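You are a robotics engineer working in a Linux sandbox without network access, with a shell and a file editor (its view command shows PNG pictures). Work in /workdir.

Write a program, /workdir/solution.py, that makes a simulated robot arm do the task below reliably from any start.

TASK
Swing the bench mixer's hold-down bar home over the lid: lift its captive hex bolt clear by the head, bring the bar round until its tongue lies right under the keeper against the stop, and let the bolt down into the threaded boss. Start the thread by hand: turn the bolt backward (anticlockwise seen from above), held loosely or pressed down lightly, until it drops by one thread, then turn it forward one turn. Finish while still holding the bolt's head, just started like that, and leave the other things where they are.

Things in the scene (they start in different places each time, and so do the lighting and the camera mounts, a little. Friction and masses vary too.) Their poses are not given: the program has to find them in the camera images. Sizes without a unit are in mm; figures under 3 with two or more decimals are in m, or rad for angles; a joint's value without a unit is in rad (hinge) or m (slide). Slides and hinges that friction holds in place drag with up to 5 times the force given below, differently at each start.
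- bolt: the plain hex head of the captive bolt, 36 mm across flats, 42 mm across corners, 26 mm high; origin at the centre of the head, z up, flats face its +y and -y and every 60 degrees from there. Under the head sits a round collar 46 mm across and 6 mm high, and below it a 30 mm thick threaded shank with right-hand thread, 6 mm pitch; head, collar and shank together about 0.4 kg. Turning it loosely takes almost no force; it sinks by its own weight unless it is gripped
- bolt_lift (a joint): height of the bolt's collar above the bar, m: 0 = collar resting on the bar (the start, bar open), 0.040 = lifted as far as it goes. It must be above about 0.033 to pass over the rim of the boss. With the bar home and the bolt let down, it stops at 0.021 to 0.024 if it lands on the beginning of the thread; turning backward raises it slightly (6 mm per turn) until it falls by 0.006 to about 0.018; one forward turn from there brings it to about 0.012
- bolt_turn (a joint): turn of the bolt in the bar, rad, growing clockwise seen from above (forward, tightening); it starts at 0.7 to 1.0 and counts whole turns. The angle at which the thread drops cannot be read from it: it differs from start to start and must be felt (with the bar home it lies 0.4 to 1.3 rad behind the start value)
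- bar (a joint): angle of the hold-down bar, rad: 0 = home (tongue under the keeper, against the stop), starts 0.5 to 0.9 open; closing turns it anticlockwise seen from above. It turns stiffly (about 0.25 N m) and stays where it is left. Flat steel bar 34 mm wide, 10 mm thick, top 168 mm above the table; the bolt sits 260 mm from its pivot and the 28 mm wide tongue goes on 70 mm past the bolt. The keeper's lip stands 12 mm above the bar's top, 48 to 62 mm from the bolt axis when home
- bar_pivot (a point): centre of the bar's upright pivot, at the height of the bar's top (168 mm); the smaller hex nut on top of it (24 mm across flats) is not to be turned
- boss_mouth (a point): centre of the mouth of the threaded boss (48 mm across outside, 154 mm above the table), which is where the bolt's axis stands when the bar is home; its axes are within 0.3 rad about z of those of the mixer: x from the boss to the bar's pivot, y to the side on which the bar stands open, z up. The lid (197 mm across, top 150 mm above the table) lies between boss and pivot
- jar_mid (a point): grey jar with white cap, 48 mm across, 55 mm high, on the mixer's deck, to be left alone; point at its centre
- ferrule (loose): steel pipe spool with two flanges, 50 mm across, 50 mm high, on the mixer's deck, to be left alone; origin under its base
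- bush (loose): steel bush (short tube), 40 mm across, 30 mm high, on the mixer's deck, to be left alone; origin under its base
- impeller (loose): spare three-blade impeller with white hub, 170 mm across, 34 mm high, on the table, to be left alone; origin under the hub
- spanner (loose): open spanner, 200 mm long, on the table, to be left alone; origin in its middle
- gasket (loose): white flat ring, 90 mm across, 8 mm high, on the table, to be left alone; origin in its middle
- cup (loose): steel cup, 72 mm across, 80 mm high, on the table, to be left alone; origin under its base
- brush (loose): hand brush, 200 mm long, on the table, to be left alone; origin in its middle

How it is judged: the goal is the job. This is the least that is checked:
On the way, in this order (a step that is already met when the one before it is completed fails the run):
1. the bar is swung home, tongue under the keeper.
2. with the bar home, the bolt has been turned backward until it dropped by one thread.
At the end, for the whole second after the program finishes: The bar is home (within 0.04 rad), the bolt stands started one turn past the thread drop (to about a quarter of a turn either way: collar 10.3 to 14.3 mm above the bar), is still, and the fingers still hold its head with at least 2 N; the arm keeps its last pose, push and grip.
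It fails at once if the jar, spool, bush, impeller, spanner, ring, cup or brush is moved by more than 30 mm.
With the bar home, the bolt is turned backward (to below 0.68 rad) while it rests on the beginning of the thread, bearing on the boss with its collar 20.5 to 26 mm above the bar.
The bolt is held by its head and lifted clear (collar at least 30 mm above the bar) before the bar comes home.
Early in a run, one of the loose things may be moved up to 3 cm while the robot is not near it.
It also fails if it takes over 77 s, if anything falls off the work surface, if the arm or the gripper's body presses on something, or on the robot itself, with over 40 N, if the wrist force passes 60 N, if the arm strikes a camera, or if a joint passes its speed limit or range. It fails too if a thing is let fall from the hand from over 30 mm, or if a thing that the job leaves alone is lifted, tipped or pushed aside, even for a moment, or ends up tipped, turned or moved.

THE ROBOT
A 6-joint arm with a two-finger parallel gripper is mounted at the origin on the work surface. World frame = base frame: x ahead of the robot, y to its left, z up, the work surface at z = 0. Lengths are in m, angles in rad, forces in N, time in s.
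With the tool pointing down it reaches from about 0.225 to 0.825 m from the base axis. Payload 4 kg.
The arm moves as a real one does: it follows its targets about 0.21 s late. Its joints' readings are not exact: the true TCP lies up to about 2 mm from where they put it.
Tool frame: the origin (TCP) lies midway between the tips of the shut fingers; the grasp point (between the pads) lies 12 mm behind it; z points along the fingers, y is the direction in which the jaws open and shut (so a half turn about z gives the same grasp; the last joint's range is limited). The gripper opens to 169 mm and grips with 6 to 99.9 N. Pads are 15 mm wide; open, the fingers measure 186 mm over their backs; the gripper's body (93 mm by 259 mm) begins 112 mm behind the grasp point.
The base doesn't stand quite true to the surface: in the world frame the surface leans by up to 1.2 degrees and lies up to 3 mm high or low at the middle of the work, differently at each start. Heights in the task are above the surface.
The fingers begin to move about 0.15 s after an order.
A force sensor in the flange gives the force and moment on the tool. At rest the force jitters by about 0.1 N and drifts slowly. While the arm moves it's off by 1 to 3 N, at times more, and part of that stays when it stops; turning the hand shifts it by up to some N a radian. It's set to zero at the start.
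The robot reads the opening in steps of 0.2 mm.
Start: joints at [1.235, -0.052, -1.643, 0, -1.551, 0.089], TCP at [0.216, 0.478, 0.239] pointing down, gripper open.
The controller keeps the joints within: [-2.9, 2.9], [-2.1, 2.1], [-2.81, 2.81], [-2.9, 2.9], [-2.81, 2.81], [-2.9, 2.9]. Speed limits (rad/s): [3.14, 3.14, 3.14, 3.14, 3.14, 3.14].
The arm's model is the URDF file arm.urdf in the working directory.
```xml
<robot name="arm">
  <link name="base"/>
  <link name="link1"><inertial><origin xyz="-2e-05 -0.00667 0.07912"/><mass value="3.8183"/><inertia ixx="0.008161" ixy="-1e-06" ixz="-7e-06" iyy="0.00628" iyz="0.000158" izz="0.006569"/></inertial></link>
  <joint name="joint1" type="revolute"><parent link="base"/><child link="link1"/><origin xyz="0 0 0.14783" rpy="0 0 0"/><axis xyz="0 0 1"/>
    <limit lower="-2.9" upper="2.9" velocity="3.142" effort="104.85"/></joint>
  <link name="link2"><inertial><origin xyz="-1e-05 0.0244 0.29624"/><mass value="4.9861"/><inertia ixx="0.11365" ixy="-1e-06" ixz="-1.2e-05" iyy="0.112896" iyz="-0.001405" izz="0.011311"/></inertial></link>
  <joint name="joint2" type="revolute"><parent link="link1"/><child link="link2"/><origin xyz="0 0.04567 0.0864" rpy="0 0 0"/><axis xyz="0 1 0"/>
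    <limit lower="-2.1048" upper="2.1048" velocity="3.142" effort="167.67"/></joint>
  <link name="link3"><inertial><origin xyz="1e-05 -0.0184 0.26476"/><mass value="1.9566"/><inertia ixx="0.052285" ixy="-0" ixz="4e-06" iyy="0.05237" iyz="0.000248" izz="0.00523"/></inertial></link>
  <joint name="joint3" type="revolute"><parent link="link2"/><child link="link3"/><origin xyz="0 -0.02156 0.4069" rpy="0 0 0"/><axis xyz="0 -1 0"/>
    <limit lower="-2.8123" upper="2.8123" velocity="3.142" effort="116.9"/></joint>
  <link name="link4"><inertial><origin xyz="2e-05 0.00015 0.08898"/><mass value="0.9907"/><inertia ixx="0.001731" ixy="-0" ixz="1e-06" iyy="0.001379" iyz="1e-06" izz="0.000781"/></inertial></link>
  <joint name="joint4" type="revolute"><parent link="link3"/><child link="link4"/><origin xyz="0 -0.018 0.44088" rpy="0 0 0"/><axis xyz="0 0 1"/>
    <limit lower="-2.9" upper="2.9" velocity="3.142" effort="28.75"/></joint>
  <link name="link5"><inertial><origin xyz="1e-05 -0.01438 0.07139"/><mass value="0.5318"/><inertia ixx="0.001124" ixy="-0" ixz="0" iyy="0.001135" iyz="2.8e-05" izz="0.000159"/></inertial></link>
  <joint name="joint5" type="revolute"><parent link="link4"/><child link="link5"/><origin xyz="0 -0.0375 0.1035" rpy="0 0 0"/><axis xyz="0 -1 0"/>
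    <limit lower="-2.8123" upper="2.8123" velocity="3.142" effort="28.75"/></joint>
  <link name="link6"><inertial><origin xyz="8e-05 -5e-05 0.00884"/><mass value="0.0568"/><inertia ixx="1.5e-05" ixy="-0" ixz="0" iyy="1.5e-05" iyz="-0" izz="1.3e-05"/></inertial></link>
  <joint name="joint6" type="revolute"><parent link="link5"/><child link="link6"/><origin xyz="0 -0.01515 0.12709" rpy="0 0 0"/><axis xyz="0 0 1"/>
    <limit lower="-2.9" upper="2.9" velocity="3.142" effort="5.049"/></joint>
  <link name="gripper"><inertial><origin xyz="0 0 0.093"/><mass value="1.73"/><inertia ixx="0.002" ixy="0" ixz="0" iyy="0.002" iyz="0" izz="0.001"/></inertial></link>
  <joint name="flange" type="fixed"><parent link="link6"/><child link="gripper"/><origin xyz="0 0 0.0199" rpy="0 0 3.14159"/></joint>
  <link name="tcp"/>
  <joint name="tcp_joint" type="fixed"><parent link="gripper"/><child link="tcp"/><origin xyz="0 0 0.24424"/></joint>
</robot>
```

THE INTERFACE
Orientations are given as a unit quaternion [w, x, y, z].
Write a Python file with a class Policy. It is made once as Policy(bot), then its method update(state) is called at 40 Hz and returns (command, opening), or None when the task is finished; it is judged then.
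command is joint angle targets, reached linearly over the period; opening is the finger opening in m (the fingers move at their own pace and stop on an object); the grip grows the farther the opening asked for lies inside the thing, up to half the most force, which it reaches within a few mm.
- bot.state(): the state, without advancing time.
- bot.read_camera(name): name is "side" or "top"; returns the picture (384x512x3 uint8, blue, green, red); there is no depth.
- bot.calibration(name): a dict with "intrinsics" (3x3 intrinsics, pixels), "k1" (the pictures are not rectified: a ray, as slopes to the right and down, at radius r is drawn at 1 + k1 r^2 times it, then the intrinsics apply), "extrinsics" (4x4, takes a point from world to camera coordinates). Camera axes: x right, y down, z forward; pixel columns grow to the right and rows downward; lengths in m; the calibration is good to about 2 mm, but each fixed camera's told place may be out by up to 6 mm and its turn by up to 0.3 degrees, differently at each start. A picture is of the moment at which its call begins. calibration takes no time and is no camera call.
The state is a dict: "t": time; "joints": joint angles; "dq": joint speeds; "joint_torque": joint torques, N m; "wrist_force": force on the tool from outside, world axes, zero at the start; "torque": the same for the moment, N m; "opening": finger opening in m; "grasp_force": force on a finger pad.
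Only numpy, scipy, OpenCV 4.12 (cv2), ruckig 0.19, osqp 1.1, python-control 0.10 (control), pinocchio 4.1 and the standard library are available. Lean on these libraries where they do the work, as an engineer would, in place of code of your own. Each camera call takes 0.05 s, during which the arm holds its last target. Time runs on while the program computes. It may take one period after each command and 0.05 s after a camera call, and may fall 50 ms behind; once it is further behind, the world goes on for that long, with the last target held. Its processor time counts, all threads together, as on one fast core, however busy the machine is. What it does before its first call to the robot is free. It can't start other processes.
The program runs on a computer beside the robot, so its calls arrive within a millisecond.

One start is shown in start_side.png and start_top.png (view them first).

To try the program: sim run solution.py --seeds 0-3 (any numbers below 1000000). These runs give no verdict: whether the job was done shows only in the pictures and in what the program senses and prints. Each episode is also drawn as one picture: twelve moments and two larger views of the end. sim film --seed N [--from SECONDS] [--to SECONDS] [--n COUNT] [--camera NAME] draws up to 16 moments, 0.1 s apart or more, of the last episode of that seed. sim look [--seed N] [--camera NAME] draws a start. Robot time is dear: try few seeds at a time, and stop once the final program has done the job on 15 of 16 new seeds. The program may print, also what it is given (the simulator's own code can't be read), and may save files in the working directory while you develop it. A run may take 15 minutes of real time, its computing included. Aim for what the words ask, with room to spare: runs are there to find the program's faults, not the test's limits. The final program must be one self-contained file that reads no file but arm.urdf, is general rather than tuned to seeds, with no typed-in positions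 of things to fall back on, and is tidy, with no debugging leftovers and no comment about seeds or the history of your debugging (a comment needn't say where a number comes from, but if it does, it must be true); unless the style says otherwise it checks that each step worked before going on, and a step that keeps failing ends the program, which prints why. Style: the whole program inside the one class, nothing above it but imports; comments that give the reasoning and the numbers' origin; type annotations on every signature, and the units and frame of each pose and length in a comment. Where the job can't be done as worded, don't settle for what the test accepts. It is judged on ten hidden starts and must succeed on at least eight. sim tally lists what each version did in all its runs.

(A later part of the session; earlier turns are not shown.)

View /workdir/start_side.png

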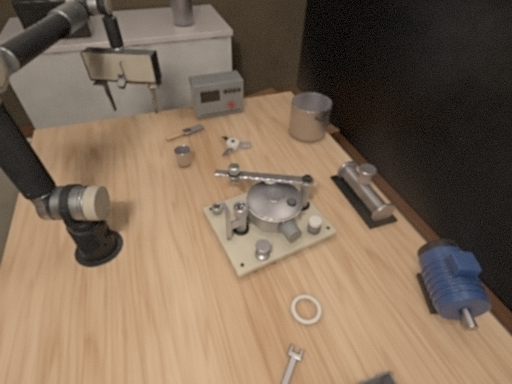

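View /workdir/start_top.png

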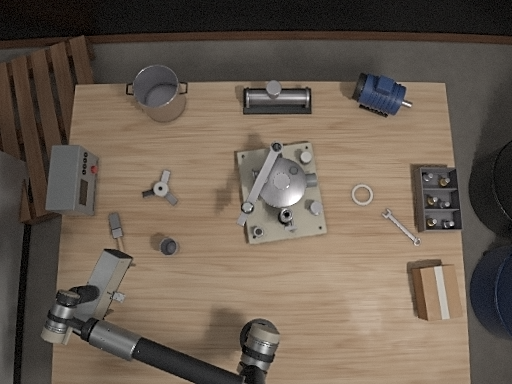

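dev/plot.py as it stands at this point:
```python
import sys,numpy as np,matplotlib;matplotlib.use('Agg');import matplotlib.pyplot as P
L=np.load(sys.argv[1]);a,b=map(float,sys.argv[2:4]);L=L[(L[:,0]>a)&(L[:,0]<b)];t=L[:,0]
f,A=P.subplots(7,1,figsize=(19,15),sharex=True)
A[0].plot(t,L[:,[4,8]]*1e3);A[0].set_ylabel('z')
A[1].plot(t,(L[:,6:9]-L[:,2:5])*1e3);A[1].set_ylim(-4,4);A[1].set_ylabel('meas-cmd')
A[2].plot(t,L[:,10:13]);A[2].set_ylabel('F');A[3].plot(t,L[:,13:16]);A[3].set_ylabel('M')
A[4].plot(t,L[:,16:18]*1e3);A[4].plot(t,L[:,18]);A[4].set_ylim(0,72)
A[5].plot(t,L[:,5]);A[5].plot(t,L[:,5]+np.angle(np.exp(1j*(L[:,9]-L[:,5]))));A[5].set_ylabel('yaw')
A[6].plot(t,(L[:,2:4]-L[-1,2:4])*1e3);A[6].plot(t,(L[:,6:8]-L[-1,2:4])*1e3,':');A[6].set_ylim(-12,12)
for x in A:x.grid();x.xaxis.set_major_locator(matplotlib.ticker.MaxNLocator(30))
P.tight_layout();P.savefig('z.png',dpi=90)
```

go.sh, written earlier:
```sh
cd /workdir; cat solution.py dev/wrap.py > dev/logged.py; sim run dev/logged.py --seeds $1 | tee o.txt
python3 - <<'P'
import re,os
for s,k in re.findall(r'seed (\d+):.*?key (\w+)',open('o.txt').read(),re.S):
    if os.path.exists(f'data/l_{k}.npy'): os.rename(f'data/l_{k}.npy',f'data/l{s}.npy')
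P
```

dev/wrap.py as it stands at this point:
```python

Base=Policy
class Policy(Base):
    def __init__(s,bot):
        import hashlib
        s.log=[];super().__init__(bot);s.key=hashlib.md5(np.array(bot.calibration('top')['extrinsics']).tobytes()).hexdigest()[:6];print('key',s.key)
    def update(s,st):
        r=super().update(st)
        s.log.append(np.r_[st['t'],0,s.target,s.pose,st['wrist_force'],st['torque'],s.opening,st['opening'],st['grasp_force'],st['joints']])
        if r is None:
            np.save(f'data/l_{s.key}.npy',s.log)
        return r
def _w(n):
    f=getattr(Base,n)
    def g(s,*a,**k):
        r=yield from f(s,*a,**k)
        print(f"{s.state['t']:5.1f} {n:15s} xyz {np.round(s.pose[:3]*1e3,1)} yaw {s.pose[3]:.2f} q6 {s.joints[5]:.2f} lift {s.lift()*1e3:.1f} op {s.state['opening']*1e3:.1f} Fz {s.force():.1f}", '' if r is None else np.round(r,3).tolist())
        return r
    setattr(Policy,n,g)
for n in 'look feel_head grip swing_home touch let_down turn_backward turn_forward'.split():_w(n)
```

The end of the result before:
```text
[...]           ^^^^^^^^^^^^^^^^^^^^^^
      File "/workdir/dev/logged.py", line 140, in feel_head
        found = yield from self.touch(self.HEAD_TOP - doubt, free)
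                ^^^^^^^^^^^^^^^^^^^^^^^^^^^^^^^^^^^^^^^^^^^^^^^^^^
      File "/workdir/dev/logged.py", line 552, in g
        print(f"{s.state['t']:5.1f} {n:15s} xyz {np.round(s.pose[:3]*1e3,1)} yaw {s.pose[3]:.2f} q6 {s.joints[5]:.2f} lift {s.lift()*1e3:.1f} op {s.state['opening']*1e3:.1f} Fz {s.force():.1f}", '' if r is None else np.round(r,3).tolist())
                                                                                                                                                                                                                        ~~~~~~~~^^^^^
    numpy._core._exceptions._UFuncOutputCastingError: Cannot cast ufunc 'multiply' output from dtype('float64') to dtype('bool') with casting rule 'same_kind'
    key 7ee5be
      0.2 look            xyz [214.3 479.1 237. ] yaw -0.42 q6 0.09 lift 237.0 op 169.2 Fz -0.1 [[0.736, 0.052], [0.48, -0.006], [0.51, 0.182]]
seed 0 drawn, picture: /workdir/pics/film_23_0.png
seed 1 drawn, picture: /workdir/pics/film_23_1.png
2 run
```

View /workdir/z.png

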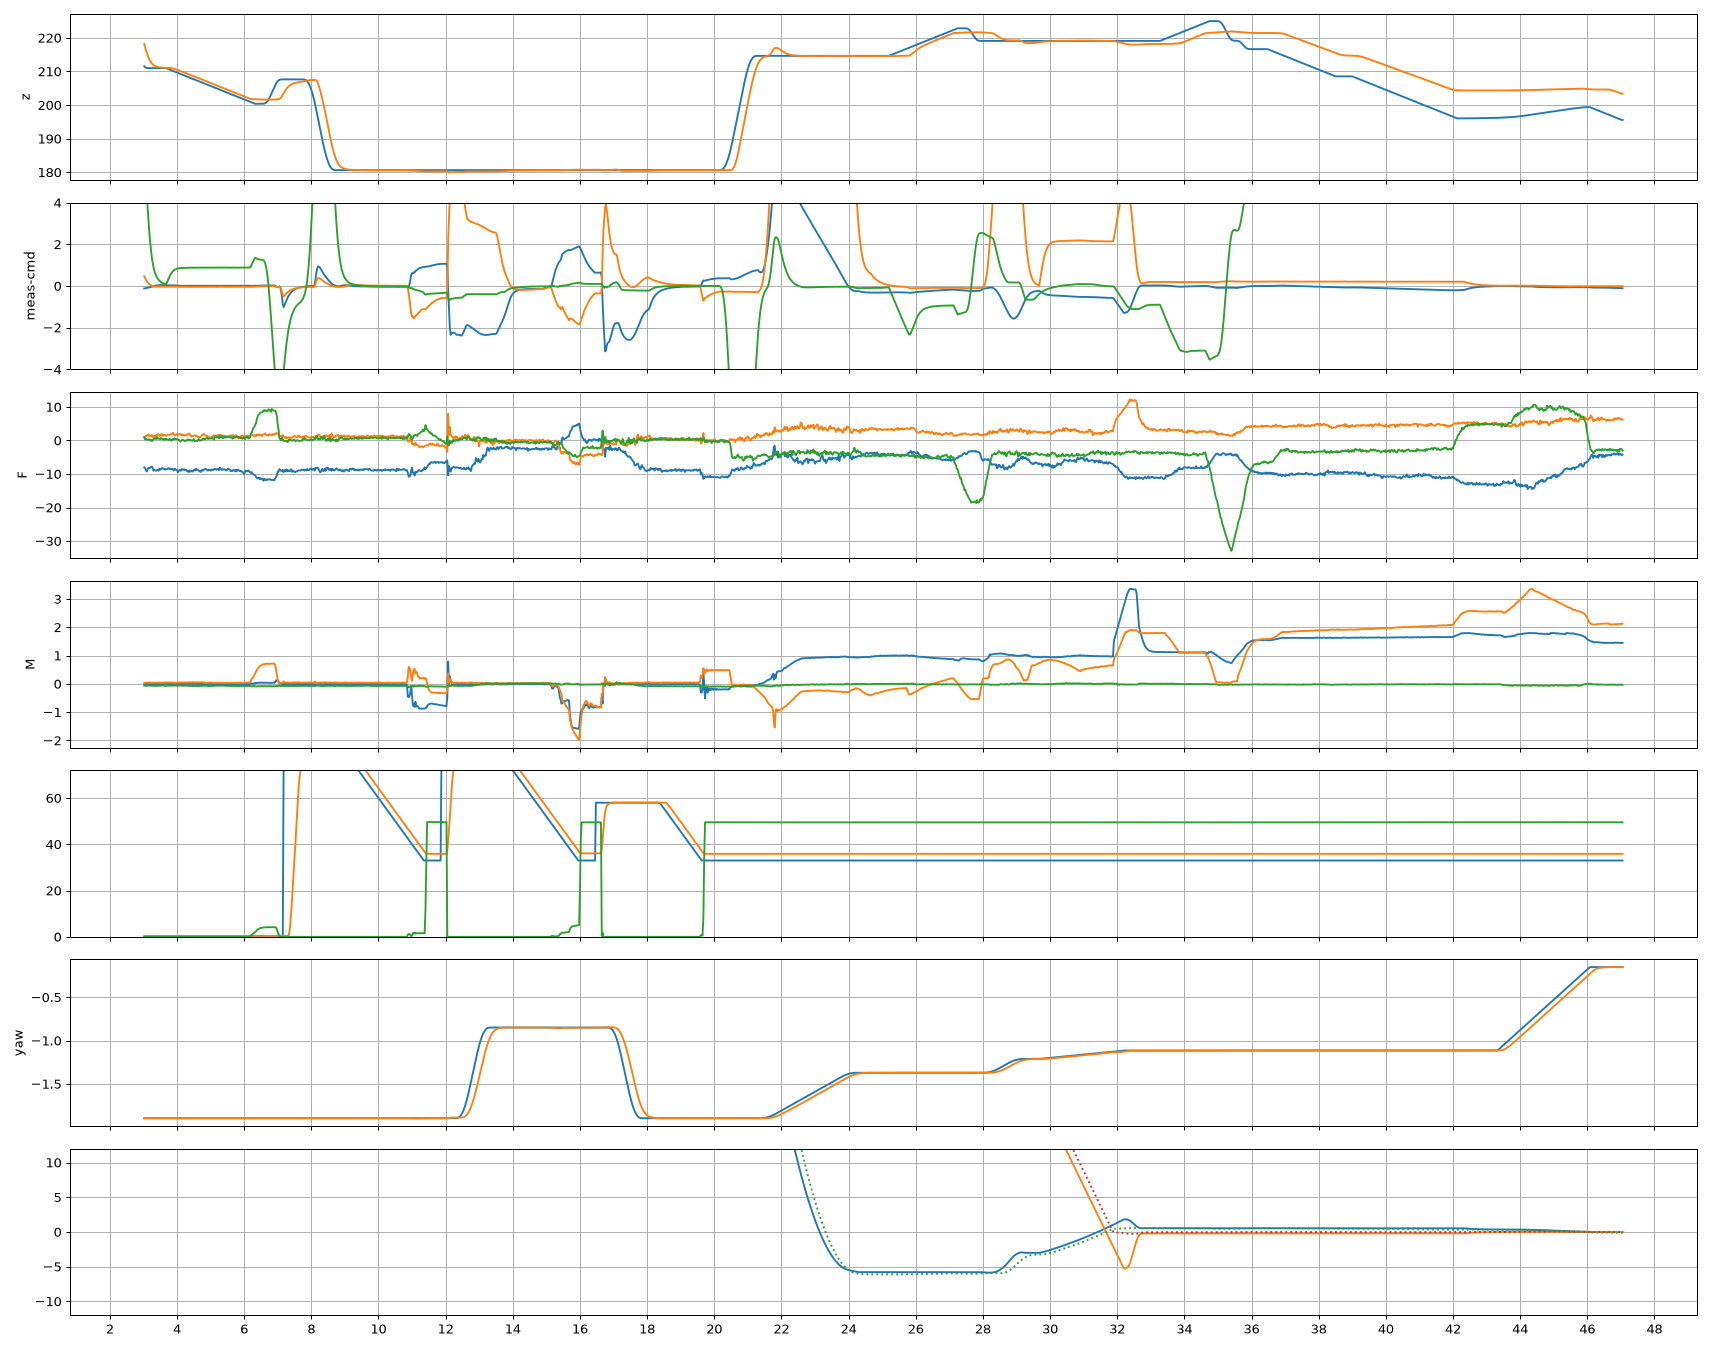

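```bash
cd /workdir; sed -i 's/np.round(r,3)/np.round(np.asarray(r,float),3)/' dev/wrap.py; bash dev/go.sh 0-1; python3 dev/plot.py data/l1.npy 3 77
```

```text
seed 0: ran (57.76 s, 0.06 s of it while the program computed)
  peaks (forces smoothed over 0.04 s; joint_speed as a share of its limit): {'wrist_N': 17.13, 'joint_speed': 0.57}
  printed:
    key f35ce3
      0.2 look            xyz [214.3 478.9 237.2] yaw -0.42 q6 0.09 lift 237.2 op 169.2 Fz -0.1 [[0.75, -0.13], [0.496, -0.064], [0.6, 0.084]]
      6.3 touch           xyz [600.1  83.9 204.6] yaw -2.33 q6 0.98 lift 204.6 op 0.4 Fz 7.2 1.0
      6.9 feel_head       xyz [598.8  83.7 206.4] yaw -2.33 q6 0.98 lift 22.8 op 0.4 Fz -0.3 
     11.6 grip            xyz [599.1  83.9 183.4] yaw -2.33 q6 0.98 lift -0.2 op 36.1 Fz 3.3 
     16.6 grip            xyz [598.8  84.5 183.5] yaw -1.29 q6 -0.07 lift -0.1 op 36.1 Fz 0.8 
     20.7 grip            xyz [598.5  84.5 183.6] yaw -2.33 q6 0.98 lift -0.1 op 36.1 Fz -0.9 
     27.4 touch           xyz [514.9 -10.3 222.7] yaw -1.85 q6 0.35 lift 39.1 op 36.1 Fz -14.4 1.0
     32.3 swing_home      xyz [493.  -68.7 219.5] yaw -1.60 q6 -0.02 lift 37.2 op 36.1 Fz -4.3 
     34.2 touch           xyz [492.9 -68.4 210.3] yaw -1.59 q6 -0.02 lift 28.0 op 36.1 Fz -3.1 0.0
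     36.0 touch           xyz [493.  -68.5 204.8] yaw -1.59 q6 -0.02 lift 22.5 op 36.1 Fz 7.2 1.0
     36.0 let_down        xyz [493.  -68.5 204.8] yaw -1.59 q6 -0.02 lift 22.5 op 36.1 Fz 7.2 -3.265
     42.8 touch           xyz [493.1 -68.3 199.9] yaw -0.50 q6 -1.12 lift 17.6 op 36.1 Fz 5.5 1.0
     42.8 turn_backward   xyz [493.1 -68.3 199.9] yaw -0.50 q6 -1.12 lift 17.6 op 36.1 Fz 5.5 -0.552
     52.1 grip            xyz [491.7 -70.1 195.7] yaw -0.53 q6 -1.09 lift 13.4 op 35.9 Fz 1.3 
     56.5 turn_forward    xyz [494.1 -66.1 192.6] yaw -3.69 q6 2.08 lift 10.3 op 35.9 Fz 11.2 
    Gave up at 56.5 s: bolt not started, collar 10.3 mm above the bar.
seed 1: ran (66.53 s, 0.05 s of it while the program computed)
  peaks (forces smoothed over 0.04 s; joint_speed as a share of its limit): {'wrist_N': 17.77, 'joint_speed': 0.57}
  printed:
    key 7ee5be
      0.2 look            xyz [214.3 479.1 237. ] yaw -0.42 q6 0.09 lift 237.0 op 169.2 Fz -0.1 [[0.736, 0.052], [0.48, -0.006], [0.51, 0.182]]
      6.5 touch           xyz [510.  182.  201.7] yaw -1.90 q6 0.75 lift 201.7 op 0.4 Fz 8.4 1.0
      7.2 feel_head       xyz [509.  181.5 203.6] yaw -1.90 q6 0.75 lift 22.9 op 0.4 Fz 0.4 
     11.9 grip            xyz [510.4 179.4 180.3] yaw -1.90 q6 0.75 lift -0.3 op 35.9 Fz 0.2 
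     16.9 grip            xyz [515.7 173.7 180.8] yaw -0.85 q6 -0.31 lift 0.2 op 38.4 Fz -1.3 
     21.1 grip            xyz [518.9 176.  180.6] yaw -1.90 q6 0.74 lift -0.0 op 39.0 Fz 0.1 
     24.6 grip            xyz [518.6 176.  180.7] yaw -1.75 q6 0.59 lift 0.1 op 40.0 Fz -0.4 
     28.3 grip            xyz [518.7 176.  180.6] yaw -2.05 q6 0.89 lift -0.1 op 36.7 Fz 0.4 
     35.6 touch           xyz [481.8  45.1 221.6] yaw -1.52 q6 0.14 lift 41.0 op 36.7 Fz -13.4 1.0
     40.4 swing_home      xyz [488.4 -16.9 218.1] yaw -1.27 q6 -0.24 lift 36.1 op 36.7 Fz -4.0 
     42.3 touch           xyz [487.9 -16.8 209.8] yaw -1.27 q6 -0.24 lift 27.8 op 36.7 Fz -3.1 0.0
     44.1 touch           xyz [488.1 -16.8 204.2] yaw -1.27 q6 -0.24 lift 22.2 op 36.7 Fz 4.5 1.0
     44.1 let_down        xyz [488.1 -16.8 204.2] yaw -1.27 q6 -0.24 lift 22.2 op 36.7 Fz 4.5 -3.855
     51.5 touch           xyz [487.9 -17.1 199.1] yaw -0.07 q6 -1.44 lift 17.2 op 36.7 Fz 4.8 1.0
     51.5 turn_backward   xyz [487.9 -17.1 199.1] yaw -0.07 q6 -1.44 lift 17.2 op 36.7 Fz 4.8 -0.13
     60.9 grip            xyz [488.2 -17.1 194.7] yaw -0.10 q6 -1.41 lift 12.7 op 36.7 Fz 2.0 
     65.2 turn_forward    xyz [487.7 -16.7 191.2] yaw -3.27 q6 1.76 lift 9.3 op 36.7 Fz 9.8 
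    Gave up at 65.2 s: bolt not started, collar 9.3 mm above the bar.
seed 0 drawn, picture: /workdir/pics/film_25_0.png
seed 1 drawn, picture: /workdir/pics/film_25_1.png
2 run
```

View /workdir/z.png

```bash
cd /workdir; cat > dev/tab.py <<'E'
import sys,numpy as np
L=np.load(f'data/l{sys.argv[1]}.npy');a,b,n=map(float,sys.argv[2:5])
for l in L[(L[:,0]>a)&(L[:,0]<b)][::int(n)]:
    print('%5.2f | %.1f %.1f %.1f | %.1f %.1f %.2f %.2f | F %.1f %.1f %.1f | M %.2f %.2f %.2f | %.1f %.1f %.0f'%(l[0],*l[2:5]*1e3,*l[6:9]*1e3,l[9],*l[10:16],*l[16:18]*1e3,l[18]))
E
python3 dev/tab.py 0 35.5 57 10; echo; python3 dev/tab.py 1 11.3 13.2 2
```

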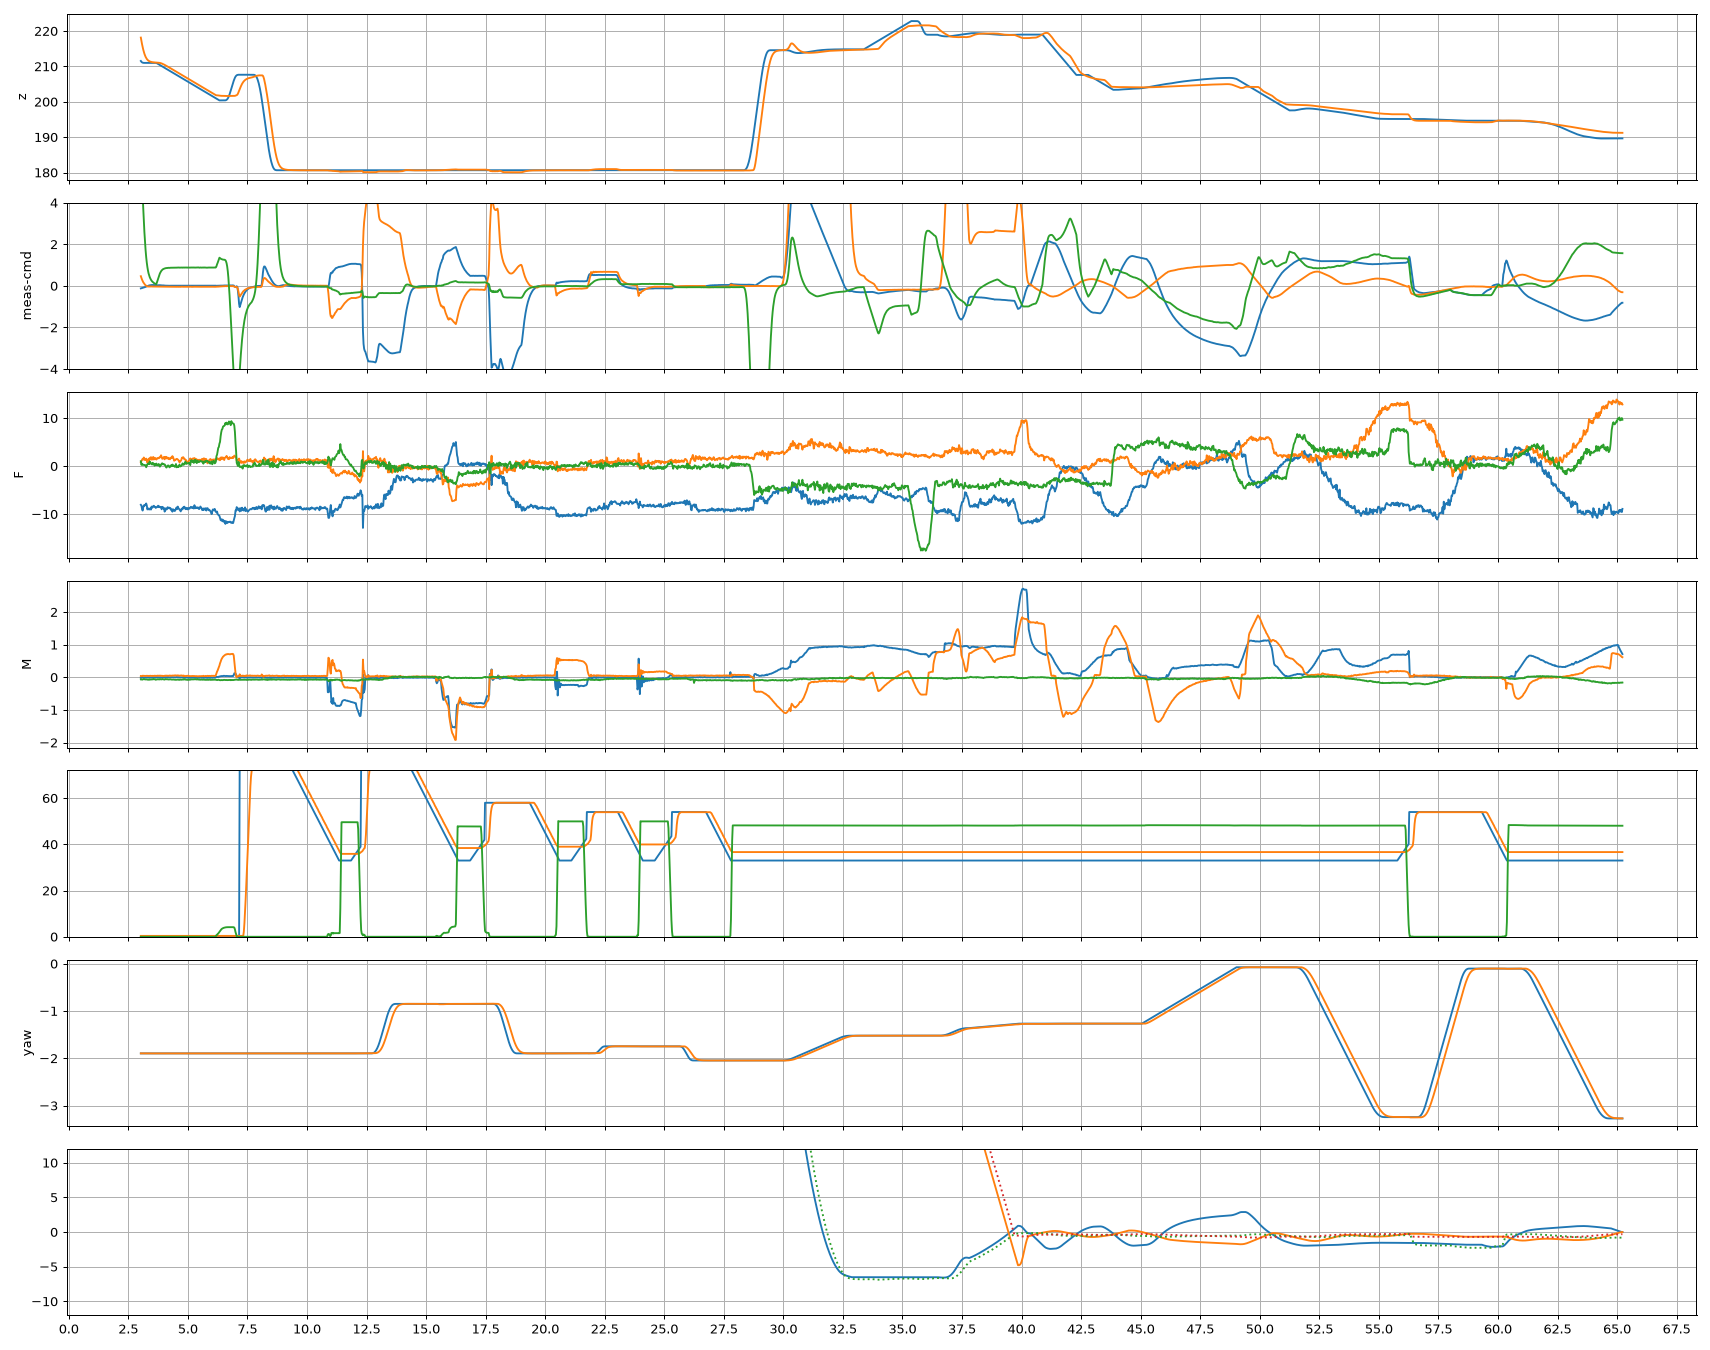

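```text
35.51 | 493.4 -69.0 204.6 | 493.0 -68.5 205.42 -1.59 | F 7.5 -4.4 -3.7 | M 0.61 -0.31 -0.12 | 33.0 36.1 49
35.76 | 493.3 -68.8 203.7 | 493.0 -68.5 204.88 -1.59 | F 5.9 -3.7 1.9 | M 0.77 0.17 -0.12 | 33.0 36.1 49
36.01 | 492.9 -68.4 203.8 | 493.0 -68.5 204.80 -1.59 | F 3.8 -2.9 8.6 | M 0.94 0.54 -0.09 | 33.0 36.1 49
36.26 | 492.4 -68.0 204.4 | 493.0 -68.5 204.82 -1.59 | F 4.8 -3.2 6.9 | M 0.89 0.26 -0.09 | 33.0 36.1 49
36.51 | 492.2 -67.7 204.7 | 493.0 -68.5 204.83 -1.59 | F 6.3 -3.9 5.2 | M 0.75 -0.04 -0.08 | 33.0 36.1 49
36.76 | 492.1 -67.5 204.8 | 492.9 -68.4 204.82 -1.59 | F 7.4 -4.9 4.7 | M 0.44 -0.29 -0.09 | 33.0 36.1 49
37.01 | 492.1 -67.5 204.9 | 493.0 -68.4 204.82 -1.59 | F 7.6 -6.5 3.8 | M -0.01 -0.29 -0.09 | 33.0 36.1 49
37.26 | 492.1 -67.7 205.0 | 493.0 -68.4 204.85 -1.56 | F 7.6 -7.8 4.0 | M -0.33 -0.27 -0.17 | 33.0 36.1 49
37.51 | 492.2 -68.0 205.0 | 492.9 -68.4 204.91 -1.48 | F 9.6 -7.0 2.7 | M -0.31 -0.88 -0.15 | 33.0 36.1 49
37.76 | 492.6 -68.3 205.1 | 492.9 -68.4 204.96 -1.41 | F 9.7 -6.4 4.9 | M -0.31 -1.06 -0.15 | 33.0 36.1 49
38.01 | 493.0 -68.6 205.3 | 492.9 -68.4 205.01 -1.33 | F 9.4 -4.5 6.3 | M -0.24 -1.05 -0.15 | 33.0 36.1 49
38.26 | 493.4 -68.9 205.6 | 492.9 -68.4 205.11 -1.26 | F 9.9 -4.6 3.4 | M -0.26 -1.13 -0.14 | 33.0 36.1 49
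38.51 | 493.8 -69.1 205.6 | 492.9 -68.4 205.21 -1.18 | F 8.3 -3.5 3.2 | M -0.08 -0.97 -0.13 | 33.0 36.1 49
38.76 | 494.1 -69.3 205.6 | 492.9 -68.4 205.28 -1.11 | F 7.9 -3.0 4.0 | M 0.01 -0.77 -0.13 | 33.0 36.1 49
39.01 | 494.3 -69.5 205.8 | 493.0 -68.4 205.37 -1.03 | F 6.0 -1.3 4.7 | M 0.15 -0.59 -0.12 | 33.0 36.1 49
39.26 | 494.4 -69.6 205.9 | 493.0 -68.4 205.44 -0.96 | F 5.1 -0.9 3.9 | M 0.19 -0.49 -0.11 | 33.0 36.1 49
39.51 | 494.5 -69.7 206.0 | 493.0 -68.4 205.52 -0.88 | F 3.7 0.2 3.9 | M 0.29 -0.41 -0.11 | 33.0 36.1 49
39.76 | 494.6 -69.7 206.2 | 493.0 -68.4 205.60 -0.81 | F 3.2 -0.1 4.7 | M 0.32 -0.37 -0.10 | 33.0 36.1 49
40.01 | 494.7 -69.8 206.3 | 493.0 -68.4 205.64 -0.73 | F 2.9 0.7 3.2 | M 0.33 -0.36 -0.10 | 33.0 36.1 49
40.26 | 494.8 -69.8 206.3 | 493.0 -68.4 205.69 -0.66 | F 2.0 0.8 4.1 | M 0.36 -0.30 -0.08 | 33.0 36.1 49
40.51 | 494.9 -69.8 206.2 | 493.0 -68.4 205.31 -0.58 | F 2.0 0.6 0.0 | M 0.33 -0.53 -0.03 | 33.0 36.1 49
40.76 | 495.3 -69.9 205.4 | 493.0 -68.4 204.44 -0.51 | F 2.5 2.1 -3.6 | M 0.50 -0.75 -0.05 | 33.0 36.1 49
41.01 | 495.3 -69.6 204.4 | 493.1 -68.5 204.11 -0.50 | F -1.0 4.7 -3.7 | M 1.12 -0.08 -0.06 | 33.0 36.1 49
41.26 | 495.1 -69.2 203.4 | 493.1 -68.5 204.05 -0.50 | F -2.7 5.7 -3.4 | M 1.40 0.53 -0.06 | 33.0 36.1 49
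41.51 | 494.6 -68.6 202.4 | 493.2 -68.5 204.03 -0.50 | F -4.3 6.1 -3.6 | M 1.46 0.93 -0.07 | 33.0 36.1 49
41.76 | 494.0 -68.1 201.4 | 493.2 -68.5 203.27 -0.50 | F -4.2 6.3 -3.4 | M 1.48 0.90 -0.04 | 33.0 36.1 49
42.01 | 493.6 -67.7 200.4 | 493.2 -68.4 201.79 -0.50 | F -2.7 3.6 -3.6 | M 0.97 0.59 -0.01 | 33.0 36.1 49
42.26 | 493.1 -67.6 199.4 | 493.2 -68.3 200.35 -0.50 | F -2.7 1.7 -3.8 | M 0.48 0.69 -0.00 | 33.0 36.1 49
42.51 | 492.7 -67.6 198.4 | 493.1 -68.3 200.02 -0.50 | F -2.9 0.0 -0.1 | M 0.24 0.79 -0.02 | 33.0 36.1 49
42.76 | 492.1 -67.8 198.2 | 493.1 -68.2 199.92 -0.50 | F -3.2 -0.2 5.5 | M 0.14 0.85 -0.03 | 33.0 36.1 49
43.01 | 491.7 -67.9 198.5 | 493.1 -68.3 199.91 -0.50 | F -2.5 0.1 5.5 | M 0.13 0.62 -0.00 | 33.0 36.1 49
43.26 | 491.4 -68.1 198.5 | 493.0 -68.2 199.84 -0.55 | F -0.5 0.4 5.5 | M 0.16 0.27 0.05 | 33.0 36.1 49
43.51 | 491.2 -68.3 198.4 | 493.0 -68.2 199.68 -0.71 | F 1.4 -0.2 4.3 | M 0.10 0.07 0.04 | 33.0 36.1 49
43.76 | 491.1 -68.5 198.2 | 493.0 -68.2 199.43 -0.94 | F 3.7 -1.8 4.1 | M 0.01 -0.08 0.03 | 33.0 36.1 49
44.01 | 491.0 -68.7 198.0 | 493.0 -68.2 199.20 -1.19 | F 5.7 -4.3 3.9 | M -0.11 -0.20 -0.00 | 33.0 36.1 49
44.26 | 491.0 -68.9 197.7 | 493.0 -68.2 198.95 -1.44 | F 7.2 -6.3 3.2 | M -0.24 -0.22 -0.01 | 33.0 36.1 49
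44.51 | 490.9 -69.1 197.4 | 493.0 -68.3 198.71 -1.69 | F 8.0 -6.7 3.5 | M -0.07 -0.24 -0.04 | 33.0 36.1 49
44.76 | 490.8 -69.2 197.2 | 492.9 -68.3 198.48 -1.94 | F 7.4 -9.8 3.1 | M -0.06 -0.24 -0.07 | 33.0 36.1 49
45.01 | 490.8 -69.3 196.9 | 492.9 -68.3 198.26 -2.19 | F 7.7 -11.9 4.8 | M -0.07 -0.21 -0.09 | 33.0 36.1 49
45.26 | 490.7 -69.3 196.8 | 492.8 -68.3 198.06 -2.44 | F 6.3 -13.2 4.1 | M -0.11 -0.15 -0.10 | 33.0 36.1 49
45.51 | 490.6 -69.3 196.6 | 492.8 -68.3 197.84 -2.69 | F 4.9 -15.5 3.8 | M -0.09 -0.10 -0.11 | 33.0 36.1 49
45.76 | 490.5 -69.2 196.4 | 492.7 -68.3 197.63 -2.94 | F 2.1 -15.4 3.9 | M 0.02 0.01 -0.11 | 33.0 36.1 49
46.01 | 490.4 -69.1 196.1 | 492.7 -68.3 197.42 -3.19 | F 0.8 -15.7 4.0 | M 0.22 0.08 -0.11 | 33.0 36.1 49
46.26 | 490.3 -68.9 196.0 | 492.7 -68.2 197.21 -3.43 | F -1.3 -16.4 4.1 | M 0.25 0.16 -0.11 | 33.0 36.1 49
46.51 | 490.2 -68.6 195.9 | 492.7 -68.1 197.07 -3.59 | F -3.1 -15.8 3.4 | M 0.29 0.21 -0.10 | 33.0 36.1 49
46.76 | 490.2 -68.4 195.9 | 492.7 -68.1 197.01 -3.65 | F -3.7 -16.1 6.1 | M 0.28 0.22 -0.10 | 33.0 36.1 49
47.01 | 490.1 -68.1 195.9 | 492.7 -68.1 197.01 -3.66 | F -3.3 -16.0 5.8 | M 0.31 0.22 -0.09 | 33.0 36.1 49
47.26 | 490.0 -67.8 195.9 | 492.7 -68.1 197.01 -3.66 | F -3.3 -15.8 6.1 | M 0.33 0.22 -0.09 | 35.6 36.1 49
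47.51 | 489.9 -67.6 195.9 | 492.9 -68.3 196.52 -3.66 | F -2.3 -19.2 1.5 | M -0.70 -0.27 -0.13 | 54.0 36.5 2
47.76 | 489.9 -67.6 195.9 | 489.3 -68.1 195.73 -3.67 | F -5.0 -18.8 -0.3 | M -0.66 0.20 -0.16 | 54.0 50.6 0
48.01 | 489.9 -67.6 195.9 | 489.2 -68.1 195.69 -3.67 | F -4.4 -18.6 -0.3 | M -0.65 0.14 -0.16 | 54.0 53.9 0
48.26 | 489.8 -67.7 195.9 | 489.2 -68.1 195.69 -3.57 | F -3.9 -19.2 0.3 | M -0.65 0.14 -0.17 | 54.0 53.9 0
48.51 | 489.6 -67.7 195.9 | 489.2 -68.1 195.69 -3.24 | F -1.2 -19.5 0.9 | M -0.65 0.03 -0.17 | 54.0 53.9 0
48.76 | 489.5 -67.8 195.8 | 489.2 -68.1 195.69 -2.81 | F 4.0 -18.4 -1.2 | M -0.61 -0.12 -0.17 | 54.0 53.9 0
49.01 | 489.3 -67.9 195.8 | 489.2 -68.1 195.69 -2.36 | F 7.4 -15.2 1.1 | M -0.50 -0.24 -0.15 | 54.0 53.9 0
49.26 | 489.2 -67.9 195.8 | 489.0 -68.1 195.47 -1.92 | F 7.0 -10.3 -0.4 | M -0.37 -0.26 -0.12 | 54.0 53.9 0
49.51 | 489.0 -68.0 195.7 | 488.9 -68.1 195.27 -1.47 | F 6.8 -7.0 -0.1 | M -0.22 -0.23 -0.08 | 54.0 53.9 0
49.76 | 488.9 -68.1 195.7 | 488.7 -68.1 195.23 -1.02 | F 5.0 -3.1 0.5 | M -0.09 -0.17 -0.04 | 54.0 53.9 0
50.01 | 488.9 -68.1 195.7 | 488.6 -68.1 195.20 -0.66 | F 2.8 0.3 -0.4 | M -0.00 -0.08 -0.01 | 54.0 53.9 0
50.26 | 488.9 -68.1 195.7 | 488.6 -68.1 195.22 -0.54 | F 1.1 0.4 0.3 | M 0.01 -0.02 -0.00 | 54.0 53.9 0
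50.51 | 488.9 -68.1 195.7 | 488.5 -67.8 195.55 -0.52 | F 1.0 0.4 -0.3 | M -0.00 -0.03 -0.00 | 54.0 53.9 0
50.76 | 488.7 -68.0 195.7 | 488.7 -67.8 195.69 -0.52 | F 1.0 0.3 -0.3 | M -0.01 -0.03 -0.01 | 50.0 53.7 0
51.01 | 488.7 -68.0 195.7 | 488.7 -67.8 195.70 -0.52 | F 1.1 0.1 0.0 | M -0.00 -0.03 -0.01 | 45.0 49.3 0
51.26 | 488.7 -68.0 195.7 | 488.8 -68.0 195.70 -0.52 | F 0.6 -0.5 -0.2 | M -0.15 -0.04 -0.01 | 40.0 44.2 0
51.51 | 489.4 -68.4 195.7 | 490.9 -68.9 195.77 -0.53 | F 5.2 -0.2 -0.4 | M -0.26 -1.04 0.03 | 35.0 39.2 2
51.76 | 490.9 -69.3 195.7 | 491.6 -70.1 195.82 -0.53 | F 7.8 -1.7 0.0 | M -0.42 -1.77 -0.02 | 33.0 35.9 50
52.01 | 491.7 -69.8 195.7 | 491.7 -70.1 195.76 -0.53 | F 4.7 -1.3 1.3 | M -0.19 -0.93 -0.00 | 33.0 35.9 50
52.26 | 492.1 -70.2 195.5 | 491.8 -70.1 195.70 -0.53 | F 3.4 -1.3 1.0 | M -0.18 -0.74 -0.06 | 33.0 35.9 50
52.51 | 492.3 -70.5 195.2 | 491.8 -70.1 195.65 -0.54 | F 2.0 -1.3 4.3 | M -0.14 -0.28 0.06 | 33.0 35.9 50
52.76 | 492.3 -70.8 195.2 | 491.6 -70.0 195.54 -0.66 | F 2.4 -0.4 5.1 | M -0.08 -0.02 0.05 | 33.0 35.9 50
53.01 | 492.2 -71.1 195.0 | 491.2 -69.6 195.35 -0.87 | F 3.2 -1.4 3.4 | M -0.09 -0.07 0.03 | 33.0 35.9 50
53.26 | 492.1 -71.2 194.7 | 490.8 -69.2 195.17 -1.12 | F 5.9 -2.6 2.0 | M 0.20 -0.18 0.01 | 33.0 35.9 50
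53.51 | 492.1 -71.2 194.2 | 490.6 -68.7 194.97 -1.37 | F 7.7 -4.0 0.7 | M 0.39 -0.26 -0.03 | 33.0 35.9 50
53.76 | 492.0 -71.1 193.5 | 490.6 -68.1 194.76 -1.62 | F 6.9 -4.5 -0.5 | M 0.65 -0.24 -0.03 | 33.0 35.9 50
54.01 | 492.0 -70.7 192.8 | 490.7 -67.6 194.50 -1.87 | F 7.6 -5.3 1.2 | M 1.02 -0.29 -0.05 | 33.0 35.9 50
54.26 | 491.9 -70.1 192.4 | 490.9 -67.1 194.24 -2.12 | F 7.4 -7.5 4.4 | M 1.24 -0.30 -0.07 | 33.0 35.9 50
54.51 | 491.9 -69.5 192.2 | 491.3 -66.6 194.01 -2.37 | F 6.3 -10.0 4.4 | M 1.02 -0.28 -0.09 | 33.0 35.9 50
54.76 | 491.9 -69.0 192.1 | 491.7 -66.2 193.76 -2.62 | F 4.4 -12.2 4.7 | M 0.71 -0.23 -0.11 | 33.0 35.9 50
55.01 | 491.9 -68.6 191.9 | 492.3 -65.9 193.53 -2.87 | F 3.0 -15.9 3.9 | M 0.36 -0.33 -0.12 | 33.0 35.9 50
55.26 | 492.1 -68.4 191.6 | 492.8 -65.8 193.28 -3.12 | F 1.6 -17.1 2.7 | M 0.04 -0.62 -0.11 | 33.0 35.9 50
55.51 | 492.5 -68.3 191.1 | 493.4 -65.8 193.04 -3.37 | F 1.6 -18.6 1.3 | M -0.17 -0.86 -0.12 | 33.0 35.9 50
55.76 | 492.9 -68.3 190.6 | 493.8 -65.9 192.82 -3.57 | F -0.4 -18.1 2.6 | M -0.19 -0.82 -0.12 | 33.0 35.9 50
56.01 | 493.3 -68.3 190.6 | 494.0 -66.1 192.65 -3.67 | F -2.4 -17.3 6.5 | M 0.07 -0.62 -0.10 | 33.0 35.9 50
56.26 | 493.7 -68.1 190.6 | 494.1 -66.1 192.60 -3.69 | F -3.1 -17.2 9.3 | M 0.12 -0.52 -0.10 | 33.0 35.9 50

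11.32 | 509.6 180.7 180.7 | 510.5 179.6 180.36 -1.90 | F -8.6 -2.0 3.3 | M -0.87 0.21 -0.08 | 33.5 37.8 2
11.38 | 509.5 180.6 180.7 | 510.4 179.5 180.26 -1.90 | F -8.0 -1.6 3.1 | M -0.88 0.19 -0.07 | 33.0 36.7 2
11.43 | 509.5 180.5 180.7 | 510.4 179.4 180.26 -1.90 | F -8.3 -1.4 3.5 | M -0.85 0.15 -0.10 | 33.0 36.1 33
11.47 | 509.5 180.4 180.7 | 510.4 179.4 180.28 -1.90 | F -7.5 -1.6 2.9 | M -0.74 -0.13 -0.09 | 33.0 35.9 50
11.53 | 509.4 180.3 180.7 | 510.4 179.4 180.28 -1.90 | F -7.0 -1.1 2.3 | M -0.71 -0.24 -0.09 | 33.0 35.9 50
11.57 | 509.4 180.2 180.7 | 510.4 179.4 180.28 -1.90 | F -6.4 -1.3 2.0 | M -0.70 -0.30 -0.08 | 33.0 35.9 50
11.62 | 509.4 180.2 180.7 | 510.4 179.4 180.29 -1.90 | F -6.7 -1.2 1.4 | M -0.71 -0.31 -0.08 | 33.0 35.9 50
11.68 | 509.4 180.1 180.7 | 510.4 179.4 180.30 -1.90 | F -6.3 -1.5 1.4 | M -0.72 -0.31 -0.09 | 33.0 35.9 50
11.72 | 509.3 180.1 180.7 | 510.4 179.4 180.30 -1.90 | F -6.6 -1.4 1.1 | M -0.73 -0.32 -0.09 | 33.0 35.9 50
11.78 | 509.3 180.0 180.7 | 510.4 179.4 180.31 -1.90 | F -6.4 -1.1 0.5 | M -0.73 -0.32 -0.09 | 33.0 35.9 50
11.82 | 509.3 180.0 180.7 | 510.4 179.4 180.31 -1.90 | F -6.6 -1.6 0.2 | M -0.75 -0.33 -0.09 | 33.0 35.9 50
11.88 | 509.3 180.0 180.7 | 510.4 179.4 180.32 -1.90 | F -6.5 -1.6 -0.0 | M -0.76 -0.32 -0.09 | 33.4 35.9 50
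11.93 | 509.3 180.0 180.7 | 510.4 179.4 180.32 -1.90 | F -6.5 -1.6 -0.2 | M -0.77 -0.32 -0.10 | 34.1 35.9 50
11.97 | 509.3 180.0 180.7 | 510.4 179.4 180.33 -1.90 | F -6.7 -1.6 -0.7 | M -0.77 -0.33 -0.10 | 34.9 35.9 50
12.03 | 509.3 180.0 180.7 | 510.4 179.4 180.34 -1.90 | F -6.3 -1.9 -1.0 | M -0.80 -0.34 -0.09 | 35.6 35.9 50
12.07 | 509.3 180.0 180.7 | 510.4 179.4 180.34 -1.90 | F -6.4 -2.2 -1.2 | M -0.89 -0.38 -0.10 | 36.4 35.9 50
12.12 | 509.3 180.0 180.7 | 510.4 179.4 180.34 -1.90 | F -5.7 -2.8 -1.5 | M -1.00 -0.42 -0.10 | 37.1 35.9 50
12.18 | 509.3 180.0 180.7 | 510.4 179.4 180.35 -1.90 | F -6.2 -3.1 -1.7 | M -1.11 -0.47 -0.09 | 37.9 36.1 37
12.22 | 509.3 180.0 180.7 | 510.4 179.4 180.35 -1.90 | F -5.7 -3.4 -1.5 | M -1.19 -0.52 -0.09 | 38.6 36.3 18
12.28 | 509.3 180.0 180.7 | 510.3 179.5 180.38 -1.90 | F -5.3 -3.0 -0.7 | M -1.00 -0.60 -0.07 | 75.0 36.7 3
12.32 | 509.3 180.0 180.7 | 508.9 180.6 180.38 -1.89 | F -6.0 -2.1 1.3 | M -0.65 -0.20 -0.06 | 75.0 37.1 1
12.38 | 509.3 180.0 180.7 | 506.5 182.6 180.08 -1.89 | F -9.2 -0.5 -0.5 | M -0.47 0.17 -0.07 | 75.0 37.8 1
12.43 | 509.3 180.0 180.7 | 506.2 183.3 180.14 -1.89 | F -8.9 -0.2 0.4 | M -0.36 0.11 -0.06 | 75.0 38.4 1
12.47 | 509.3 180.0 180.7 | 506.1 183.8 180.13 -1.89 | F -8.5 1.0 0.7 | M -0.01 0.02 -0.06 | 75.0 44.2 0
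12.53 | 509.3 180.0 180.7 | 505.9 184.2 180.13 -1.89 | F -8.3 1.0 0.9 | M -0.02 0.00 -0.06 | 75.0 54.5 0
12.57 | 509.3 180.0 180.7 | 505.7 184.7 180.11 -1.89 | F -8.9 2.2 1.1 | M 0.07 0.06 -0.07 | 75.0 66.2 0
12.62 | 509.3 180.0 180.7 | 505.7 184.7 180.11 -1.89 | F -8.6 1.4 0.8 | M -0.03 0.03 -0.07 | 75.0 72.0 0
12.68 | 509.3 180.0 180.7 | 505.7 184.7 180.11 -1.89 | F -8.3 1.4 1.0 | M -0.03 0.03 -0.06 | 75.0 73.9 0
12.72 | 509.3 180.0 180.7 | 505.7 184.7 180.11 -1.89 | F -8.7 1.4 0.7 | M -0.02 0.03 -0.07 | 75.0 74.7 0
12.78 | 509.3 180.0 180.7 | 505.7 184.7 180.11 -1.89 | F -8.6 1.5 0.7 | M -0.01 0.03 -0.06 | 75.0 74.9 0
12.82 | 509.3 179.9 180.7 | 505.7 184.7 180.11 -1.89 | F -8.8 1.7 0.9 | M -0.02 0.03 -0.06 | 75.0 74.9 0
12.88 | 509.4 179.9 180.7 | 505.7 184.7 180.11 -1.89 | F -8.6 1.8 0.7 | M 0.01 0.04 -0.07 | 75.0 75.1 0
12.93 | 509.4 179.9 180.7 | 505.9 184.3 180.17 -1.89 | F -8.2 1.0 0.7 | M -0.02 0.03 -0.07 | 75.0 75.1 0
12.97 | 509.5 179.9 180.7 | 506.3 183.7 180.25 -1.88 | F -7.8 0.9 0.5 | M 0.00 0.04 -0.07 | 75.0 75.1 0
13.03 | 509.5 179.8 180.7 | 506.7 183.2 180.31 -1.86 | F -8.8 0.8 0.9 | M -0.04 0.02 -0.08 | 75.0 75.1 0
13.07 | 509.6 179.8 180.7 | 506.8 183.0 180.31 -1.83 | F -8.5 1.7 0.1 | M -0.01 0.05 -0.07 | 75.0 75.1 0
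13.12 | 509.7 179.8 180.7 | 506.9 182.9 180.31 -1.79 | F -7.7 1.1 0.5 | M -0.01 0.04 -0.08 | 75.0 75.1 0
13.18 | 509.8 179.7 180.7 | 506.9 182.8 180.31 -1.74 | F -8.2 1.2 0.4 | M -0.02 0.04 -0.07 | 75.0 75.1 0
```

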